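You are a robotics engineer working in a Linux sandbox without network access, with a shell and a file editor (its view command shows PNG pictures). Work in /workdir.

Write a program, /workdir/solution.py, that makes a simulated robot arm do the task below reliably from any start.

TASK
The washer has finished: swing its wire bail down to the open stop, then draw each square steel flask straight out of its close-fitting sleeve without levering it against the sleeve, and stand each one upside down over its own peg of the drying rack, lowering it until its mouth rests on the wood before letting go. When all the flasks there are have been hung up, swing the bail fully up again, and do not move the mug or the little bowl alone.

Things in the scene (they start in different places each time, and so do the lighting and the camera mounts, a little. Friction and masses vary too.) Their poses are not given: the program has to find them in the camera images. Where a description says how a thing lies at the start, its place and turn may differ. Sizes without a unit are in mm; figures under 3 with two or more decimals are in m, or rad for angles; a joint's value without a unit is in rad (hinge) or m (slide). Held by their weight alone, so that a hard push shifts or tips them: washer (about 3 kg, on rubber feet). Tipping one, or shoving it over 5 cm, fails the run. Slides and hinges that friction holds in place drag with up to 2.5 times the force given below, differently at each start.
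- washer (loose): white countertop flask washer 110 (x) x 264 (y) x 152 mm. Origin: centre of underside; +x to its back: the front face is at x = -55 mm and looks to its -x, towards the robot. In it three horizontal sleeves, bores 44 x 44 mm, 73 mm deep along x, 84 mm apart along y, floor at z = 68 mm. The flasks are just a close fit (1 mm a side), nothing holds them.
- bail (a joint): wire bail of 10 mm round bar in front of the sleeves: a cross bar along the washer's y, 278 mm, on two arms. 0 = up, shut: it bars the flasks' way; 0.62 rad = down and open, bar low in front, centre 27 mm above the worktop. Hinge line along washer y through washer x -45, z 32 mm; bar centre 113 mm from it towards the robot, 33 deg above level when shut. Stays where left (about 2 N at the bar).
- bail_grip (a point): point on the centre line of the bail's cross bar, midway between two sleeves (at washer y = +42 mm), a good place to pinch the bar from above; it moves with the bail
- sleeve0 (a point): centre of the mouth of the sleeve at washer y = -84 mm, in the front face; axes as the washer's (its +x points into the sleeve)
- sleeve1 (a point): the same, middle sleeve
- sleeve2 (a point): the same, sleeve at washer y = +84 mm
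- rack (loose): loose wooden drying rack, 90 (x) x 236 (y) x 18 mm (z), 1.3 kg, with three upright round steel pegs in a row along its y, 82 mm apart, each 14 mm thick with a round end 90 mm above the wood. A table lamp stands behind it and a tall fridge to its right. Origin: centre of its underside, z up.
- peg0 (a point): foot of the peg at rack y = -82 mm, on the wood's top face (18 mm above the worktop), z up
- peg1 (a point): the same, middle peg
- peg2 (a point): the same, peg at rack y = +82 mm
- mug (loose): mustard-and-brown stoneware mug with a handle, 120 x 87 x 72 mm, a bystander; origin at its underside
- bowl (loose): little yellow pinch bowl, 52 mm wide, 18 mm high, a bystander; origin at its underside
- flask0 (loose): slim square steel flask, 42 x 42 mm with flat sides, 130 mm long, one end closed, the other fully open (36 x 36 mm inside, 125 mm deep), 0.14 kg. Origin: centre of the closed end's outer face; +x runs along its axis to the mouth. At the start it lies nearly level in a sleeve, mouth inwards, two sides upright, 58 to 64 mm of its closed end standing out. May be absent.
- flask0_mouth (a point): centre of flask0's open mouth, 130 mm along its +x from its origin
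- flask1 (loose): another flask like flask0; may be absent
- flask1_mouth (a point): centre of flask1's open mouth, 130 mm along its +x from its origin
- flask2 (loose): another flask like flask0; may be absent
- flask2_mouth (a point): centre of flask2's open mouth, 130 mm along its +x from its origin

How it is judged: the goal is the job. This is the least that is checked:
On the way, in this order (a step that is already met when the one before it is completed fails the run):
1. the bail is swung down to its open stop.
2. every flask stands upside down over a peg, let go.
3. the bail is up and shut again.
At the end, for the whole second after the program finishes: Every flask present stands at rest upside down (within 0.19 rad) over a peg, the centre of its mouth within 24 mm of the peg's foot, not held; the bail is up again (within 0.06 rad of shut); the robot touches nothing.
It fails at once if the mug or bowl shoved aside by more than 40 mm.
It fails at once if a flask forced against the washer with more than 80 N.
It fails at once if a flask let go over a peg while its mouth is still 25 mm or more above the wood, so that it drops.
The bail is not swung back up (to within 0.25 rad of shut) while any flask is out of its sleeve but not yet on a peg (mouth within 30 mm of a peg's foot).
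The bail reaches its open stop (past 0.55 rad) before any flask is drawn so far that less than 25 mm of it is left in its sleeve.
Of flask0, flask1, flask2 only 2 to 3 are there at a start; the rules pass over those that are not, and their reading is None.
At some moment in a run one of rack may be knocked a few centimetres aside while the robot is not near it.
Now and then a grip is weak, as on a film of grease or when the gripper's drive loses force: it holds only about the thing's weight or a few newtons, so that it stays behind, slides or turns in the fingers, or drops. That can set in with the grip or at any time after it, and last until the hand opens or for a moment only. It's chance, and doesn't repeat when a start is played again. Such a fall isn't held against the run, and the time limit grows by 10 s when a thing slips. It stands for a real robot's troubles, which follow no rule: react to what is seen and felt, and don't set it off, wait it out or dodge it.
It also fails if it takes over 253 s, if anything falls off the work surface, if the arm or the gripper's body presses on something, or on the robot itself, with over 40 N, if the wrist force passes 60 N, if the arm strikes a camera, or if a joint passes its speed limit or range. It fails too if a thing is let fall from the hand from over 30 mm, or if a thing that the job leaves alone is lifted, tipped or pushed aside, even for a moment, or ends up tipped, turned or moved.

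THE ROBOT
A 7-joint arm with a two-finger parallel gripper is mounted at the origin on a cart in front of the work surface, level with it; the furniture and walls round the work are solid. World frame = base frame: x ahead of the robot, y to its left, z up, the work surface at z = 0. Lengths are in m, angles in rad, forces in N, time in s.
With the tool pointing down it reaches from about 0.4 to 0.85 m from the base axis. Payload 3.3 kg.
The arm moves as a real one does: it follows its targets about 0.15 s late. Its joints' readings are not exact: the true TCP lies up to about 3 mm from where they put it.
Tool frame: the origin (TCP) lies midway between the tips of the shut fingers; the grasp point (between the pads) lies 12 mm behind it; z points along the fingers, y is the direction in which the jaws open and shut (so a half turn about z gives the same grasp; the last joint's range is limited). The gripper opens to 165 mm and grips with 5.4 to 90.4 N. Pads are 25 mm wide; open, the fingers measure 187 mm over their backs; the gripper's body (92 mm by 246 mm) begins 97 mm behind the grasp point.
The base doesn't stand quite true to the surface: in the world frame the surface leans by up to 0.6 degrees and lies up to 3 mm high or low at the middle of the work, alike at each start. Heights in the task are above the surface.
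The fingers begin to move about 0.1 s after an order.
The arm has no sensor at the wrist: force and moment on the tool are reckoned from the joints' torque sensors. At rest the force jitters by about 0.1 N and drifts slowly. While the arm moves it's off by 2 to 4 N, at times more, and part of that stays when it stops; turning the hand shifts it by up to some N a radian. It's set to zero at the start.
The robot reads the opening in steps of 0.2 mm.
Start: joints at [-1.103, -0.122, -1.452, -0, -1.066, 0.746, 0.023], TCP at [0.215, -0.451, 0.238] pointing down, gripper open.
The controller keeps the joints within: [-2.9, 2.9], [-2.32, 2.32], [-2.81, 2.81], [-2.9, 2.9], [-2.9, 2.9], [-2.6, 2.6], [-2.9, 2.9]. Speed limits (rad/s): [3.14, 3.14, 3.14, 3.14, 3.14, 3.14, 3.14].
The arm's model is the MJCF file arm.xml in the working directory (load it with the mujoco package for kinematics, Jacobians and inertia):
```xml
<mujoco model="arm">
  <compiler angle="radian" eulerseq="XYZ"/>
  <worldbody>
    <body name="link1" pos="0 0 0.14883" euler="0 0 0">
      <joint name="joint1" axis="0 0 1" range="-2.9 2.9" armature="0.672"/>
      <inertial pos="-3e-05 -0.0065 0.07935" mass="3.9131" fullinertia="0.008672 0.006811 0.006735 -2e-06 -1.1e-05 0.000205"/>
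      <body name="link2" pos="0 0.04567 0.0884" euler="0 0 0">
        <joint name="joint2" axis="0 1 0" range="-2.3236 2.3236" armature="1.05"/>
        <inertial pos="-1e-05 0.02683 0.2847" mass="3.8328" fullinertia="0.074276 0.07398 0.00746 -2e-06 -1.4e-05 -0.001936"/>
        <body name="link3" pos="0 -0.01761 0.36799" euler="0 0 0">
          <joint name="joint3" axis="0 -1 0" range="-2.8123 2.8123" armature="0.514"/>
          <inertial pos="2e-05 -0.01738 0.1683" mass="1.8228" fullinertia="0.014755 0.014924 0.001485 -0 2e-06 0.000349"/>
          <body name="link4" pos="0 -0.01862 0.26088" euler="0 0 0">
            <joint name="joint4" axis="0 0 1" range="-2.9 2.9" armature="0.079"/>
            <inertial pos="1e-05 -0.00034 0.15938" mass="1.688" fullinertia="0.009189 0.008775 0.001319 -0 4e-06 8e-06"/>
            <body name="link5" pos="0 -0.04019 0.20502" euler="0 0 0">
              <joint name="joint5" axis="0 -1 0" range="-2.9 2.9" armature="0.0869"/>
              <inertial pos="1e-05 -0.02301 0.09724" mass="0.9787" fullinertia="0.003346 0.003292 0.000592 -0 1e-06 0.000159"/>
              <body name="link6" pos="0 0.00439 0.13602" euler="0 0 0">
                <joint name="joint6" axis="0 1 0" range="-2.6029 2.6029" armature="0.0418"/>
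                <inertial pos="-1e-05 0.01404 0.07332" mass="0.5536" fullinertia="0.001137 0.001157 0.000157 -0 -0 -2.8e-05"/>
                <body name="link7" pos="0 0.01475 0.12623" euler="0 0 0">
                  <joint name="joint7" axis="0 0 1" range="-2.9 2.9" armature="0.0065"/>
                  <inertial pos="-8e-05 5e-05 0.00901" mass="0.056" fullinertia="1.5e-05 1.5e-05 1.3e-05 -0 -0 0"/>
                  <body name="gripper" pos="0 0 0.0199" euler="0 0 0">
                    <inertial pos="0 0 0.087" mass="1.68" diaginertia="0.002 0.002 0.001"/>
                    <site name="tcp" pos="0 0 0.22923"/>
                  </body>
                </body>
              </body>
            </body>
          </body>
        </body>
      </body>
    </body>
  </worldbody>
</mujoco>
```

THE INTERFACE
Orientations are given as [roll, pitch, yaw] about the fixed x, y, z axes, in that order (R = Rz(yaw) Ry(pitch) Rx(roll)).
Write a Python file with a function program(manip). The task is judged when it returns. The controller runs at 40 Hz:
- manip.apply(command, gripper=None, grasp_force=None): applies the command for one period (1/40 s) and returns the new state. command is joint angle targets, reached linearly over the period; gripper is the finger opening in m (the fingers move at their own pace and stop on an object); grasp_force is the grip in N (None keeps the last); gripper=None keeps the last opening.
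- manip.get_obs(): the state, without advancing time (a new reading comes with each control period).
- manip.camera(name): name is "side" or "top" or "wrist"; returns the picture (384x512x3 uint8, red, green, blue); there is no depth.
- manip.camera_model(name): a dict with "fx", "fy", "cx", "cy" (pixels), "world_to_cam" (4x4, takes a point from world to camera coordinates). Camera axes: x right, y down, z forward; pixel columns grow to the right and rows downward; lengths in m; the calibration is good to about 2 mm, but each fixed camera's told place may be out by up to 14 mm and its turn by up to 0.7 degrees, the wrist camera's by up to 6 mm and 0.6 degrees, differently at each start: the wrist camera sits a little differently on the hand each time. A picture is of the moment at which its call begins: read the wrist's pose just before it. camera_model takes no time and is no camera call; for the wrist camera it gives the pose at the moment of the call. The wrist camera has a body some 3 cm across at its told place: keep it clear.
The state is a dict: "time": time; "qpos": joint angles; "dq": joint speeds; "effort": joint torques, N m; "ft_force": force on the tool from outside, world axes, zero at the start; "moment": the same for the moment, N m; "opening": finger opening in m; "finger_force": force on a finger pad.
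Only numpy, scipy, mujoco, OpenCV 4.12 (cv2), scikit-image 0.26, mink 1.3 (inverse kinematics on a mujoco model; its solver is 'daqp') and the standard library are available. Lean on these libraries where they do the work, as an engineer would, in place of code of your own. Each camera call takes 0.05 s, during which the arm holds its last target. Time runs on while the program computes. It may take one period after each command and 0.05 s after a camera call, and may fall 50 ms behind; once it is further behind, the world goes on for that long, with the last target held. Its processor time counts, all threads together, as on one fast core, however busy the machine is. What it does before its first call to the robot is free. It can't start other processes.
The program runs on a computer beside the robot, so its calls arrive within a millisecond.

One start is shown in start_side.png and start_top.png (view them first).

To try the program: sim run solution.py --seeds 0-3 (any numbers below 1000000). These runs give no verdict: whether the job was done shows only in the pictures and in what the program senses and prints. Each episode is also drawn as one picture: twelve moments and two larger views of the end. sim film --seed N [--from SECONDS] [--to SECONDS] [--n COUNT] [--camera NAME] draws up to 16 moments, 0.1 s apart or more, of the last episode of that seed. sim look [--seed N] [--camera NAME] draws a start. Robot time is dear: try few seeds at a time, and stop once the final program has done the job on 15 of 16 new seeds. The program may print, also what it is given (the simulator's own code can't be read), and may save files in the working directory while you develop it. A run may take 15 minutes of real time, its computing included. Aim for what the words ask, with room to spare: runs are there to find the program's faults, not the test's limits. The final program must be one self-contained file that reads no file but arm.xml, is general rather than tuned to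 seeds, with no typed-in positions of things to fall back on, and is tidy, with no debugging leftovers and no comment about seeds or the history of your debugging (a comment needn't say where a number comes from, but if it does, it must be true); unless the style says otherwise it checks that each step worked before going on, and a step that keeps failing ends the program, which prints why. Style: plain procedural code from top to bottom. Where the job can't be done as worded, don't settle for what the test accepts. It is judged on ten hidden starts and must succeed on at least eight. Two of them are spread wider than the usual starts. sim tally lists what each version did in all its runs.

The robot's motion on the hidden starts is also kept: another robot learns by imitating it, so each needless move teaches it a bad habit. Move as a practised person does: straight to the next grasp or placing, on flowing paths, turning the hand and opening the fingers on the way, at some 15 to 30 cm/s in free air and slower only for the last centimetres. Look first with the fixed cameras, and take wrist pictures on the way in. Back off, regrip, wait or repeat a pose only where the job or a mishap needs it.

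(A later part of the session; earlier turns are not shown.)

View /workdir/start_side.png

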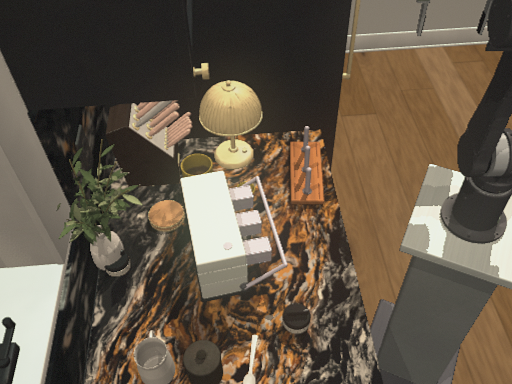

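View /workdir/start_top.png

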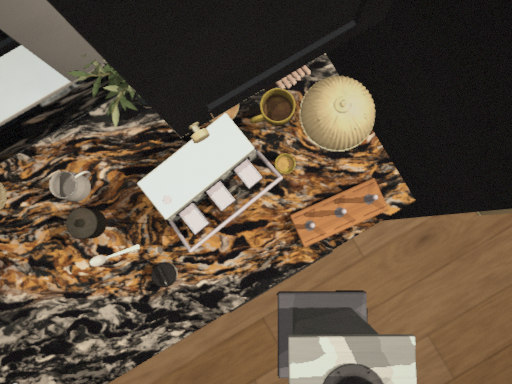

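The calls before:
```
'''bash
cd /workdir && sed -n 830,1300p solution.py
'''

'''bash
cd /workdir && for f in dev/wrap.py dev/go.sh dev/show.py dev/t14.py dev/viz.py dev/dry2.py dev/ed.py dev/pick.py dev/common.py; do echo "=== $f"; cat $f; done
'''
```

```text
            np.minimum.at(gap, data.contact.geom.min(axis=1), data.contact.dist)
    return (((ROOM - gaps) / 0.012) ** 3).sum(axis=1), gaps.min(axis=1)


def clear_route(s, head, tail, grip=None):
    """Waypoints from `head` to `tail`, over a rise between them if that is worth its length."""
    middle, options = (head[-1] + tail[0]) / 2, []
    inward = np.r_[-unit(middle[:2]), 0, 0, 0, 0]
    for rise, back in ((0, 0), (0.04, 0), (0.08, 0), (0.04, 0.05), (0.13, 0), (0.1, 0.06)):
        points = [*head, *([middle + back * inward + [0, 0, rise, 0, 0, 0]] if rise else []), *tail]
        path = route(points)
        near, _ = crowding(s, path[::8], grip)
        options.append((0.2 * near.sum() + 20 * travelled(path)[-1], points))
        if near[3:-3].max(initial=0) < 2:
            break
    return min(options, key=lambda option: option[0])[1]


def solve_joints(s, joints, pose, rounds=2):
    s.joints.update(joints)
    s.tasks[0].set_target(mink.SE3.from_matrix(hand_frame(pose) @ frame((0, 0, GRASP_TO_TCP))))
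    for _ in range(rounds):
        s.joints.integrate_inplace(mink.solve_ik(s.joints, s.tasks, 1.0, "daqp", 1e-4, limits=s.limits), 1.0)
    return s.joints.q


def reachable(s, points):
    """Whether the arm can follow these waypoints from where it is, without a jump."""
    joints = s.target
    for pose in route(points)[::-20][::-1]:
        last, joints = joints, solve_joints(s, joints, pose, 3)
        if np.linalg.norm(s.tasks[0].compute_error(s.joints)) > 0.004 or abs(joints - last).max() > 0.9:
            return False
    return True


# ---------------------------------------------------------------- moving

def follow(s, poses, stop=None):
    """Command one pose per tick, slower while a joint is near its top speed. False if `stop` ended the move."""
    poses, place, rate = np.vstack([s.hand, *poses]), 0.0, 1.0
    while place < len(poses) - 1:
        place += rate
        s.hand = resampled(poses, np.arange(len(poses)), [place])[0]
        step = solve_joints(s, s.target, s.hand) - s.target
        haste = abs(step).max() / (JOINT_SPEED * TICK)
        rate = min(1.0, rate / max(haste, 0.9))
        s.target = s.target + step / max(1, haste / 1.25)
        s.obs = s.manip.apply(s.target, s.opening, s.force)
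        s.forces.append(s.obs["ft_force"])
        if stop and stop():
            return False
    return True


def jolt(s):
    """How far the force on the tool has just left its recent level, which takes out the reading's drift."""
    if len(s.forces) < 12:
        return np.zeros(3)
    return np.mean(s.forces[-3:], axis=0) - np.median(s.forces[-26:-6], axis=0)


def holding(s, width=FLASK_WIDTH):
    return abs(s.obs["opening"] - width) < 0.004


def trouble(s):
    """A stop for moves: a bump, or the grip on a flask giving way."""
    grip = s.obs["finger_force"]

    def stop():
        slipped = s.grip is not None and (not holding(s) or (grip > 10 and s.obs["finger_force"] < grip / 2))
        return slipped or np.linalg.norm(jolt(s)) > BUMP
    return stop


def yield_to(s):
    """Stop pushing: take where the hand is as its target."""
    follow(s, [np.r_[measured_hand(s)[:3, 3], s.hand[3:]]])
    s.forces = []


def move(s, points, **pace):
    """Go through waypoints. False if trouble stopped the move."""
    done = follow(s, timed(route([s.hand, *points]), **pace), trouble(s))
    if np.linalg.norm(jolt(s)) > BUMP:
        yield_to(s)
    return done


def press(s, poses, direction, threshold, width=FLASK_WIDTH):
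    """Follow poses until what is held meets something along `direction` or is lost. False if neither."""
    stopped = not follow(s, poses, lambda: -jolt(s) @ direction > threshold or not holding(s, width))
    if stopped:
        yield_to(s)
    return stopped


def settle(s, tolerance):
    """Let the arm catch up with its target."""
    follow(s, [s.hand] * 16, lambda: np.linalg.norm(measured_hand(s)[:3, 3] - s.hand[:3]) < tolerance)


def approach(s, points, opening, goal, looks):
    """Follow waypoints, setting the fingers once clear of the start and looking on the way. False on a bump.

    Each look is (distance left, action); the rest of the path is then bent to the new `goal()`.
    """
    poses = timed(route(points))
    steps = [(travelled(poses)[-1] - 0.08, lambda: setattr(s, "opening", opening)), *looks, (-1, lambda: None)]
    for distance, action in sorted(steps, key=lambda step: -step[0]):
        count = np.sum(travelled(poses[::-1]) > distance)
        ramp = np.clip(np.arange(1, len(poses) + 1) / (0.6 * len(poses) + 1e-9), 0, 1)
        poses = poses + (ramp ** 2 * (3 - 2 * ramp))[:, None] * (goal() - poses[-1:])
        if not follow(s, poses[:count], trouble(s)):
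            yield_to(s)
            return False
        poses = poses[count:]
        action()
    return True


def close_on(s, width, force):
    """Shut the fingers. True if they stop on something about `width` thick."""
    s.opening, s.force, seen = 0.0, force, []
    for _ in range(40):
        follow(s, [s.hand])
        seen.append(s.obs["opening"])
        if len(seen) > 6 and seen[-1] < width + 0.012 and seen[-3] - seen[-1] < 0.0003:
            break
    s.forces = []
    return holding(s, width)


def let_go(s, opening):
    s.opening, s.grip = opening, None
    follow(s, [s.hand] * 30, lambda: s.obs["opening"] > opening - 0.008)
    s.forces = []


def departure(s):
    """The start of a route that takes the open fingers clear of what they were round."""
    return [s.hand, backed(s.hand, 0.08, 0.04)] if s.hand[2] < 0.2 else [s.hand]


def lookout(s):
    """A pose on the way to the bail from which the wrist camera sees the rack and the washer."""
    turn = bearing(s.pose["rack"][:3, 3] + s.pose["washer"][:3, 3]) - 0.1
    return np.array([0.34 * np.cos(turn), 0.34 * np.sin(turn), 0.27, turn, np.radians(148), 0])


# ---------------------------------------------------------------- the bail

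def bail_pose(s, angle, y, lean):
    """The hand pinching the bar, leaning away from the washer."""
    return backed(np.r_[bar_centre(s, angle, y), heading(s.pose["washer"]), np.pi - lean, -np.pi / 2], 0.002)


def choose_pinch(s):
    """Where along the bar, and how far leaning, the hand has most room for the whole swing."""
    arrange(s, BAIL_OPENING)
    put(s, "bail", None)
    options = list(product((0.042, -0.042) if s.sleeves else (0.042, 0.09, -0.042), np.radians([22, 28, 16])))
    costs = [crowding(s, [bail_pose(s, angle, *option) for angle in (0, 0.3, BAIL_OPEN)])[0].sum() + 0.3 * i
             for i, option in enumerate(options)]
    return options[np.argmin(costs)]


def swing_bail(s, end, head, looks):
    """Pinch the bar, swing it until its stop at `end` is felt or just passed, and see where it is."""
    pinch, start = choose_pinch(s), np.clip(s.bail, 0, BAIL_OPEN)

    def goal():
        return bail_pose(s, start, *pinch)

    points = clear_route(s, head, [backed(goal(), 0.07), goal()])
    if approach(s, points, BAIL_OPENING, goal, [*looks, (0.07, lambda: track_washer(s))]):
        settle(s, 0.002)
        if close_on(s, 2 * BAIL_RADIUS, BAIL_FORCE):
            # The bar rolls on the pads by its radius times the swing, so the fingers lead it by as much.
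            arc = np.array([backed(bail_pose(s, angle, *pinch), BAIL_RADIUS * (start - angle))
                            for angle in np.linspace(start, end + 0.02 * np.sign(end - start), 40)])
            poses = timed(arc, speed=0.12, arrival=0.03)
            if follow(s, poses[:-14], lambda: not holding(s, 2 * BAIL_RADIUS)):
                press(s, [*poses[-14:], *[poses[-1]] * 6], unit(arc[-1, :3] - arc[-2, :3]), 4.0, 2 * BAIL_RADIUS)
    s.opening = BAIL_OPENING
    follow(s, [s.hand])
    s.bail = bail_angle(s, [take_picture(s, name) for name in ("side", "wrist")])
    let_go(s, BAIL_OPENING)


def move_bail(s, end, head, looks=()):
    for _ in range(4):
        swing_bail(s, end, head, looks)
        if s.bail > BAIL_OPEN - 0.04 if end else s.bail < 0.03:
            return
        head, looks = [s.hand, backed(s.hand, 0.05)], ()
    raise RuntimeError(f"the bail stays at {s.bail:.2f} rad instead of {end:.2f}")


# ---------------------------------------------------------------- hanging a flask

def hang_pose(s, peg, grip, turn, height):
    """The hand holding a flask upside down over a peg, its mouth `height` above the rack's underside."""
    return gripping(peg_point(s, peg, height) + [0, 0, FLASK_LENGTH], turn, np.pi / 2, grip)


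def hang_options(s, peg, grip, start, step=10):
    """(cost, heading) for the hand over a peg, within the last joint's range and never leaning away from the robot."""
    outward, lean = bearing(peg_point(s, peg)), np.sin(grip[2])
    turns = start + np.radians(np.arange(-330, 331, step))
    turns = turns[(abs(turns - outward) < 2.9) & (lean * np.cos(turns - outward) < 0.25 - 0.7 * abs(lean))]
    near, _ = crowding(s, [hang_pose(s, peg, grip, turn, z) for turn in turns for z in (PEG_FOOT, 0.07, HOVER)])
    costs = near.reshape(-1, 3).max(axis=1) + 1.5 * abs(turns - start) + 8 * np.maximum(abs(turns - outward) - 2.6, 0)
    return sorted(zip(costs, turns))


def choose_peg(s, count):
    """The peg to fill next, looking ahead to the `count` flasks that are still to be hung."""
    grip, start, costs = (GRIP_ALONG, GRIP_UP, TILTS[0]), heading(s.pose["washer"]), {}
    orders = list(permutations(sorted({0, 1, 2} - set(s.pegs)), count))
    for peg, filled in {(order[i], frozenset(order[:i])) for order in orders for i in range(count)}:
        arrange(s, FLASK_OPENING, {**s.pegs, **dict.fromkeys(filled, 0.0)})
        costs[peg, filled] = hang_options(s, peg, grip, start, 15)[0][0]
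    totals = [sum(costs[order[i], frozenset(order[:i])] for i in range(count))
              - 10 * np.linalg.norm(peg_point(s, order[0]) - s.pose["washer"][:3, 3]) for order in orders]
    return orders[np.argmin(totals)][0]


def plan_carry(s, peg):
    """Waypoints that bring the held flask over a peg, first lifting it if it is low."""
    head = [s.hand]
    if s.hand[2] < 0.2 and np.linalg.norm(s.hand[:2] - peg_point(s, peg)[:2]) > 0.03:
        head.append(s.hand + np.r_[s.pose["washer"][:3, :3] @ (-0.012, 0, 0.07), 0, 0.1, 0])
    arrange(s, FLASK_OPENING)
    for _, turn in hang_options(s, peg, s.grip, s.hand[3]):
        hover = hang_pose(s, peg, s.grip, turn, HOVER)
        if reachable(s, [*head, hover, hang_pose(s, peg, s.grip, turn, PEG_FOOT)]):
            arrange(s, FLASK_WIDTH)
            far = np.linalg.norm((hover - s.hand) * METRIC) > 0.06
            return clear_route(s, head, [hover + 0.03 * UP, hover] if far else [hover], s.grip)[1:]
    raise RuntimeError("there is no way to bring the flask over a peg")


def mouth_offset(s, peg):
    """Where the held flask's mouth is from a peg's foot."""
    return moved(measured_hand(s) @ held_frame(s.grip), (FLASK_LENGTH, 0, 0)) - peg_point(s, peg)


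def lower_flask(s, peg):
    """Lower the flask round a peg. True if its mouth has come to rest on the wood."""
    above, inside, down = (hang_pose(s, peg, s.grip, s.hand[3], z)
                           for z in (PEG_TIP + 0.008, PEG_TIP - 0.028, PEG_FOOT - 0.008))
    poses = timed(route([s.hand, above, down]), speed=0.15, arrival=0.025)
    entry = np.sum(poses[:, 2] > inside[2])
    if press(s, poses[:entry], -UP[:3], 6.0):
        return False
    track_rack(s, [take_picture(s, "wrist")])
    if np.linalg.norm(mouth_offset(s, peg)[:2]) > 0.012:
        return False
    felt = press(s, [*poses[entry:], *[down] * 6], -UP[:3], 4.5)
    if holding(s) and not (felt and mouth_offset(s, peg)[2] < 0.008):
        measure_grip(s, [take_picture(s, name) for name in ("wrist", "top", "side")])
    return holding(s) and mouth_offset(s, peg)[2] < 0.008


def hang_flask(s, peg):
    """Carry the held flask to a peg and stand it there. False if it is lost on the way."""
    for _ in range(8):
        arrived = move(s, plan_carry(s, peg), arrival=0.1)
        settle(s, 0.004)
        if not holding(s):
            return False
        views = [take_picture(s, name) for name in ("wrist", "top") + (() if arrived else ("side",))]
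        seen = track_rack(s, views[:2])
        if measure_grip(s, views) and arrived:
            measure_grip(s, [*views, take_picture(s, "side")])
        if not seen or np.linalg.norm((hang_pose(s, peg, s.grip, s.hand[3], HOVER) - s.hand) * METRIC) > 0.01:
            continue
        if lower_flask(s, peg):
            turn = s.hand[3] - heading(s.pose["rack"])
            let_go(s, FLASK_OPENING)
            sights = [sight(s, view) for view in (take_picture(s, "wrist"),)]
            if flask_fit(s, sights, on_peg(s, peg, turn)[None])[0] < -0.05:
                return False
            s.pegs[peg] = turn
            return True
        if not holding(s):
            return False
        move(s, [s.hand + max(0, HOVER - PEG_FOOT - mouth_offset(s, peg)[2]) * UP])
    raise RuntimeError("the flask will not go over its peg")


# ---------------------------------------------------------------- drawing a flask

def draw_pose(s, sleeve, grip, end):
    return gripping(in_sleeve(s, sleeve, end)[:3, 3], heading(s.pose["washer"]), 0.0, grip)


def choose_grip(s, sleeve, peg):
    """The tilt of the fingers that leaves most room both at the sleeve and over the peg."""
    arrange(s, FLASK_OPENING)
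    grips, costs = [np.array([GRIP_ALONG, GRIP_UP, tilt]) for tilt in TILTS], []
    for rank, grip in enumerate(grips):
        near, _ = crowding(s, [draw_pose(s, sleeve, grip, end) for end in np.linspace(FLASK_END_X, DRAWN_END_X, 3)])
        costs.append(near.max() + hang_options(s, peg, grip, heading(s.pose["washer"]))[0][0] + 0.7 * rank)
    return grips[np.argmin(costs)]


def draw_flask(s, sleeve, peg):
    """Grip a flask and draw it straight out of its sleeve. False if it is not in the hand afterwards."""
    end = s.sleeves[sleeve]
    grip = choose_grip(s, sleeve, peg)

    def goal():
        return draw_pose(s, sleeve, grip, end)

    if np.linalg.norm((goal() - s.hand)[2:] * METRIC[2:]) < 0.005:
        arrived = move(s, [goal()])
    else:
        points = clear_route(s, departure(s), [backed(goal(), 0.1), goal()])
        arrived = approach(s, points, FLASK_OPENING, goal, [(0.055, lambda: track_washer(s))])
    if arrived:
        settle(s, 0.003)
        track_washer(s)
        move(s, [goal()])
    del s.sleeves[sleeve]
    if not (arrived and close_on(s, FLASK_WIDTH, FLASK_FORCE)):
        return False
    s.grip, distance = grip, end - DRAWN_END_X
    for _ in range(3):
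        drawn = move(s, [s.hand - np.r_[distance * s.pose["washer"][:3, 0], 0, 0, 0]], speed=0.08, departure=0.03)
        if not holding(s):
            return False
        views = [take_picture(s, name) for name in ("top", "side", "wrist")]
        track_rack(s, views[:1])
        slid = measure_grip(s, views)
        mouth = moved(np.linalg.inv(s.pose["washer"]) @ hand_frame(s.hand) @ held_frame(s.grip), (FLASK_LENGTH, 0, 0))
        inside = mouth[0] - SLEEVE_FRONT
        if inside < -0.004:
            return True
        if inside > 0.015 and (slid or not drawn):
            return False
        distance = inside + 0.012
    return True


# ---------------------------------------------------------------- a flask that got away

def find_flask(s):
    """Open the hand and find the missing flask: in a sleeve, round a peg, or loose on the worktop."""
    let_go(s, FLASK_OPENING)
    for cameras in (("top", "side"), ("top", "side", "wrist")):
        views = [take_picture(s, name) for name in cameras]
        track_rack(s, views)
        sights = [sight(s, view) for view in views]
        sleeved, pegged, loose = search_sleeves(s, sights), search_pegs(s, sights), search_worktop(s, sights)
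        if sleeved[0] > max(0.3, pegged[0], 0.75 * loose[0]):
            s.sleeves[sleeved[1]] = sleeved[2]
            return
        if pegged[0] > max(0.3, 0.85 * loose[0]):
            s.pegs[pegged[1]] = pegged[2]
            return
        if "wrist" not in cameras:
            arrange(s, FLASK_OPENING)
            move(s, clear_route(s, departure(s), [lookout(s)])[1:])
            settle(s, 0.004)
    if loose[0] < 0.6:
        raise RuntimeError("a flask got away and is nowhere to be seen")
    s.loose = closed_end_first(s, views, loose[1])


def attitudes(pose):
    """The (heading, dip) pairs that describe a square flask with two of its sides upright."""
    level = [pose[:3, i] for i in (1, 2) if abs(pose[2, i]) < min(abs(pose[2, 1:3])) + 0.15]
    turns = [bearing(sign * side) - np.pi / 2 for side in level for sign in (1, -1)]
    return [(bearing(pose[:3, 3]) + wrapped(turn - bearing(pose[:3, 3])),
             np.arctan2(-pose[2, 0], pose[:2, 0] @ (np.cos(turn), np.sin(turn)))) for turn in turns]


def room_cost(s, pose):
    """Cost of reaching down to a pose near the worktop; infinite if the hand doesn't fit or leans away."""
    near, gaps = crowding(s, [pose, backed(pose, 0.03), backed(pose, 0.07)])
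    outward = -hand_frame(pose)[:2, 2] @ unit(pose[:2])
    upright = abs(wrapped(pose[4] - np.pi)) < 1.0 and abs(pose[3] - bearing(pose)) < 2.7
    return near.max() if gaps.min() > 0.001 and outward < 0.35 and upright else np.inf


def lay_options(s, grip):
    """(cost, hand pose) for laying the held flask across the open bail, its mouth towards a free sleeve."""
    options = []
    for sleeve, dip in product({0, 1, 2} - set(s.sleeves), (0.35, 0.2, 0.1)):
        on_bar = frames(bar_centre(s, BAIL_OPEN, SLEEVE_Y[sleeve]), heading(s.pose["washer"]), dip)
        flask = on_bar @ frame((-0.048, 0, FLASK_WIDTH / 2 + BAIL_RADIUS))
        for turn, slope in attitudes(flask):
            pose = gripping(flask[:3, 3], turn, slope, grip)
            pose[4] %= 2 * np.pi
            options.append((room_cost(s, pose) - 10 * dip, tuple(pose)))
    return sorted(options)


def plan_pick(s, flask, peg):
    """The best grip on a loose flask: cost, hand pose, grip, and where to lay it if that grip can't hang it."""
    arrange(s, FLASK_OPENING)
    options = []
    for (turn, dip), pitch in product(attitudes(flask), np.radians(np.arange(130, 231, 12.5))):
        tilt = wrapped(pitch - np.pi / 2 - dip)
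        hangs = hang_options(s, peg, (GRIP_ALONG, 0, tilt), turn, 20)[:1] if abs(tilt) < 1.15 else []
        for along in (GRIP_ALONG,) if hangs else (0.04, 0.065, 0.09):
            grip = np.array([along, 0.003 * np.cos(dip), tilt])
            pose = gripping(flask[:3, 3], turn, dip, grip)
            pose[4] = pitch
            cost = room_cost(s, pose)
            if cost < np.inf and hangs:
                options.append((cost + hangs[0][0] + 6 * abs(tilt - TILTS[0]), pose, grip, None))
            elif cost < np.inf:
                more, place = lay_options(s, grip)[0]
                options.append((cost + more + 40, pose, grip, np.array(place)))
    for option in sorted(options, key=lambda option: option[0]):
        if option[0] < np.inf and reachable(s, [s.hand, backed(option[1], 0.1), option[1]]):
            return option
    raise RuntimeError("a dropped flask lies where the hand can't take it")


def pick_up(s, peg):
    """Pick up the loose flask. False if it is not in the hand afterwards, or was laid down for a better grip."""
    flask, s.loose = s.loose, None
    _, pose, grip, place = plan_pick(s, flask, peg)
    if not move(s, clear_route(s, departure(s), [backed(pose, 0.12), pose])[1:]):
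        return False
    settle(s, 0.002)
    if not close_on(s, FLASK_WIDTH, FLASK_FORCE):
        return False
    s.grip, lifted = grip, pose + 0.08 * UP
    if place is None:
        move(s, [lifted])
        if holding(s):
            measure_grip(s, [take_picture(s, name) for name in ("top", "side", "wrist")])
        return holding(s)
    points = clear_route(s, [pose, lifted + 0.08 * UP], [place + 0.14 * UP, place + 0.02 * UP], grip)
    if not move(s, points[1:]):
        return holding(s)
    press(s, timed(route([s.hand, place - 0.005 * UP]), arrival=0.025), -UP[:3], 4.5)
    return False


# ---------------------------------------------------------------- the job

def start(manip):
    """The program's state: the arm's solver and target, and what is known of the scene."""
    cv2.setNumThreads(1)
    model = mujoco.MjModel.from_xml_path("arm.xml")
    posture = mink.PostureTask(model, cost=0.002 * np.array([0, 1, 1.5, 1, 0.7, 0.5, 0.2]))
    posture.set_target(np.array([0, 0, -1.7, 0, -1.2, 0, 0]))
    s = SimpleNamespace(
        manip=manip, joints=mink.Configuration(model), tasks=[mink.FrameTask("tcp", "site", 1.0, 0.5), posture],
        limits=[mink.ConfigurationLimit(model, min_distance_from_limits=0.04)], opening=None, force=None, forces=[],
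        pose={}, covariance=1e-10 * np.eye(30), backdrop={}, marks=flask_marks(),
        bail=0.0, sleeves={}, pegs={}, grip=None, loose=None)
    build_scene(s)
    s.obs = manip.get_obs()
    s.target, hand = s.obs["qpos"], measured_hand(s)
    s.hand = np.r_[hand[:3, 3], bearing(hand[:, 1]) - np.pi / 2, np.pi, 0]
    return s


def survey(s):
    """Find everything from where the arm starts. Returns the two fixed cameras' pictures."""
    top, side, wrist = (take_picture(s, name) for name in ("top", "side", "wrist"))
    for name in ("top", "side"):
        loosen(s, name, [0.008] * 3 + [0.007] * 3)
```

```text
=== dev/wrap.py


import pickle as _pk, time as _tm, traceback as _tb, os as _os
_program, _start = program, start
class _Rec:
    def __init__(r, m): r.m=m; r.log=[]; r.pics=[]; r.s=None; r.last=None
    def get_obs(r): r.last=r.m.get_obs(); return r.last
    def apply(r, q, g=None, f=None):
        g, f = _fault(r, g, f)
        o=r.m.apply(q,g,f); r.log.append((q.copy(), r.s.hand.copy(), g, f, o)); return o
    def camera_model(r, n): r.model=r.m.camera_model(n); return r.model
    def camera(r, n):
        s=r.s; st=dict(pose=dict(s.pose),covariance=s.covariance.copy(),sleeves=_cp.copy(s.sleeves),pegs=dict(s.pegs),grip=s.grip)
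        img=r.m.camera(n); r.pics.append(dict(cam=n,obs=r.last,model=r.model,img=img,state=st)); return img
import copy as _cp
def _fault(r, g, f): return g, f
def start(m):
    m.s=_start(m); return m.s
def program(manip):
    r=_Rec(manip)
    try: _program(r)
    except Exception: print(_tb.format_exc())
    for n in ('wrist','top','side'): take_picture(r.s,n)
    name='dev/data/run_%04d.pkl'%(int(abs(r.pics[0]['model']['world_to_cam'][:3,3].sum())*1e5)%10000)
    _pk.dump((r.log,r.pics),open(name,'wb')); print(name)
=== dev/go.sh
#!/bin/bash
cd /workdir; cat solution.py dev/wrap.py $2 > dev/logged.py; sim run dev/logged.py --seeds $1
=== dev/show.py
import sys;sys.path.insert(0,'/workdir');from common import *
from viz import *
import solution as S,time,copy
def load(n): return pickle.load(open(f'/workdir/dev/data/run_{n}.pkl','rb'))
def restore(pics,ii,keep=None):
    s=S.start(Fake(pics[:3]+[pics[i] for i in ii]));S.survey(s);st=copy.deepcopy(pics[ii[0]]['state'])
    if isinstance(st['sleeves'],list): st['sleeves']={i:S.FLASK_END_X for i in st['sleeves']};st['bail']=.62
    s.__dict__.update(st);return s,[S.take_picture(s,pics[i]['cam']) for i in ii]
def trace(log,t0,t1,step=3):
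    for q,h,g,f,o in [l for l in log if t0<=l[4]['time']<=t1][::step]:
        T=fk(o['qpos'])@S.frame((0,0,-.012));H=S.hand_frame(h);R=S.frame(turn=(0,0,h[3]))[:3,:3]
        print('%.2f'%o['time'],(h[:3]*1000).round(1),np.degrees(h[3:]).round(),'err',((T-H)[:3,3]@R*1000).round(1),'F',(o['ft_force']@R).round(1),'op %.1f ff %.1f'%(o['opening']*1000,o['finger_force']))
if __name__=='__main__':
    log,pics=load(sys.argv[1]);trace(log,*map(float,sys.argv[2:4]),*map(int,sys.argv[4:5]))
=== dev/t14.py
from show import *
for f in sorted(glob.glob('dev/data/run_*.pkl')):
    n=f[-8:-4];log,pics=load(n)
    for i,p in enumerate(pics[:-3]):
        if p['cam']=='wrist' and p['state']['grip'] is not None and p['obs']['opening']>.04:
            hover=fk(p['obs']['qpos'])[2,3]>.15
            s,vs=restore(pics,[i,i+1] if hover else [i+1,i+2,i]);g0=s.grip.copy();r0=s.pose['rack']
            t=time.process_time();ok=S.track_rack(s,vs if hover else vs[:1]);t1=time.process_time()-t;d=np.linalg.inv(r0)@s.pose['rack']
            t=time.process_time();ch=S.measure_grip(s,vs);t2=time.process_time()-t;o=''
            for wrong in ([-.02,0,0],[0,0,-.15],[0,0,.6]):
                s.grip=g0+wrong;c=S.measure_grip(s,vs);m=(S.held_frame([s.grip,g0])@[.13,0,0,1])[:,:3];o+=' | %d %.1f %s'%(c,np.linalg.norm(m[0]-m[1])*1000,((s.grip-g0)*[1000,1000,57.3]).round().astype(int))
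            print(n,i,'H' if hover else 'D',int(ok),(d[:2,3]*1000).round().astype(int),'%.1f'%np.degrees(S.heading(d)),'t %.2f %.2f'%(t1,t2),'changed' if ch else '',o)
=== dev/viz.py
import numpy as np,cv2
class Fake:
    def __init__(s,pics): s.pics=pics;s.i=0
    def get_obs(s): return s.pics[s.i]['obs']
    def camera_model(s,n): assert s.pics[s.i]['cam']==n,(n,s.pics[s.i]['cam']);return s.pics[s.i]['model']
    def camera(s,n): s.i+=1;return s.pics[s.i-1]['img']
def startpics(d): return [dict(cam=n,obs=d['obs'],model=d[n+'_model'],img=d[n]) for n in ('top','side','wrist')]
def draw(S,s,view,k=2,extra=(),bodies=('washer','rack')):
    im=cv2.resize((view.image[:,:,::-1]*255).astype(np.uint8),None,fx=k,fy=k,interpolation=cv2.INTER_CUBIC)
    for pose,o,b in [(s.pose[b],getattr(S,b+'_outline'),b) for b in bodies]+list(extra):
        e=S.visible_edges(s,view,pose,o,b)
        for p,c in zip(e.pixels,e.channel):
            a,bb=((p+.5)*k-.5);a,bb=a*.8+bb*.2,a*.2+bb*.8
            cv2.line(im,tuple((a*16).astype(int)),tuple((bb*16).astype(int)),[(255,0,255),(0,255,0),(255,255,0)][int(c)],1,cv2.LINE_AA,4)
    return im
def sheet(ims,f,c=3):
    ims=list(ims)
    while len(ims)%c: ims.append(ims[0]*0)
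    cv2.imwrite(f,np.vstack([np.hstack(ims[i:i+c]) for i in range(0,len(ims),c)]))
=== dev/dry2.py
import sys;sys.path.insert(0,'/workdir');from common import *
import solution as S,time,io,contextlib
class Mn:
    def __init__(s,d): s.d=d;s.q=d['obs']['qpos'];s.t=0;s.o=.165;s.log=[];s.last=time.process_time();s.stall=[];s.s=None
    def get_obs(s): return dict(qpos=s.q,time=s.t,opening=s.o,ft_force=np.zeros(3),finger_force=40)
    def apply(s,q,g=None,f=None):
        e=time.process_time()-s.last
        if e>.075: s.stall.append((round(s.t,1),round(e,2)))
        s.t+=.025
        if g is not None: s.o=g if g>0 else (.01 if f<30 else .042)
        st=s.s;
        if st is not None and 'rack' in st.pose and len(s.log)%3==0:
            S.arrange(st,s.o);gap=S.crowding(st,st.hand)[1][0];c=st.scene.contact;who=tuple(st.scene.model.body(st.scene.model.geom_bodyid[g]).name+str(g-st.scene.model.body_geomadr[st.scene.model.geom_bodyid[g]]) for g in c.geom[c.dist.argmin()]) if st.scene.ncon else None
            fk(q);err=np.linalg.norm(fk(s.q)[:3,3]-(S.hand_frame(st.hand)@[0,0,.012,1])[:3]);s.gaps.append((gap,round(s.t,1),who,err,D.xpos[3][2],D.xpos[6].copy()))
        s.log.append(q);s.q=q;s.last=time.process_time();return s.get_obs()
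    def camera_model(s,c): return s.d[c+'_model']
    def camera(s,c): return s.d[c]
S.look=lambda s,c,*b:(None,True)
st0=S.start
for i in map(int,sys.argv[1:]) if len(sys.argv)>1 else range(16):
    m=Mn(ds[i]);m.gaps=[]
    def st(x): m.s=st0(x);return m.s
    S.start=st;o=io.StringIO()
    with contextlib.redirect_stdout(o): S.program(m)
    L=np.array(m.log);g=min(m.gaps,key=lambda g:g[0])
    print(i,'T%.1f'%m.t,'v',(abs(np.diff(L,axis=0)).max(0)*40).round(1),'min',L.min(0).round(1),'max',L.max(0).round(1),'gap',round(g[0],3),g[1:3],'err %.4f elbow %.2f'%(max(g[3] for g in m.gaps),min(g[4] for g in m.gaps)),'u %.2f'%max(g[5][:2]@[.866,.5] for g in m.gaps))
    print('    ',[' '.join(l.split()[k][:5] for k in (1,-1)) for l in o.getvalue().split('\n') if l[:4] in('hang','grip')],m.stall)
=== dev/ed.py
import re
def setfn(path,name,src):
    t=open(path).read()
    m=re.search(r'^def '+name+r'\(.*?(?=^\n\n(?:def |# ---)|\Z)',t,re.S|re.M);assert m,name
    t=t[:m.start()]+(src.strip('\n')+'\n' if src else '')+t[m.end()+(0 if src else 2):];open(path,'w').write(t)
def rep(path,a,b,n=1):
    t=open(path).read();assert t.count(a)>=1,a;assert n==0 or t.count(a)==n,(t.count(a),a);open(path,'w').write(t.replace(a,b))
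=== dev/pick.py
from show import *
ims=[]
for a in sys.argv[1:]:
    n,t0,t1=a.split(':');log,pics=load(n)
    for i,p in enumerate(pics):
        if float(t0)<=p['obs']['time']<=float(t1):
            im=p['img'][:,:,::-1].copy()
            if p['cam']=='top': im=cv2.resize(im[95:320,140:440],(512,384),interpolation=cv2.INTER_CUBIC)
            if p['cam']=='side': im=cv2.resize(im[90:330,150:470],(512,384),interpolation=cv2.INTER_CUBIC)
            ims.append(cv2.putText(im,'%s %d %.1f'%(n,i,p['obs']['time']),(5,20),0,.6,(0,255,0)))
sheet(ims[:16],'dev/w.png',4 if len(ims)>9 else 3)
=== dev/common.py
import pickle,glob,cv2,numpy as np,mujoco
np.set_printoptions(precision=4,suppress=True,linewidth=160)
ds=[pickle.load(open(f,'rb')) for f in sorted(glob.glob('/workdir/dev/data/start*.pkl'))]
M=mujoco.MjModel.from_xml_path('/workdir/arm.xml');D=mujoco.MjData(M)
def fk(q):
    D.qpos[:]=q;mujoco.mj_kinematics(M,D);T=np.eye(4);T[:3,3]=D.site_xpos[0];T[:3,:3]=D.site_xmat[0].reshape(3,3);return T
def ray(m,uv):
    C=np.linalg.inv(m['world_to_cam']);d=C[:3,:3]@np.array([(uv[0]-m['cx'])/m['fx'],(uv[1]-m['cy'])/m['fy'],1]);return C[:3,3],d/np.linalg.norm(d)
def onz(m,uv,z):
    o,d=ray(m,uv);return o+d*(z-o[2])/d[2]
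def tri(rs):
    A=0;b=0
    for o,d in rs:
        P=np.eye(3)-np.outer(d,d);A=A+P;b=b+P@o
    return np.linalg.solve(A,b)
```

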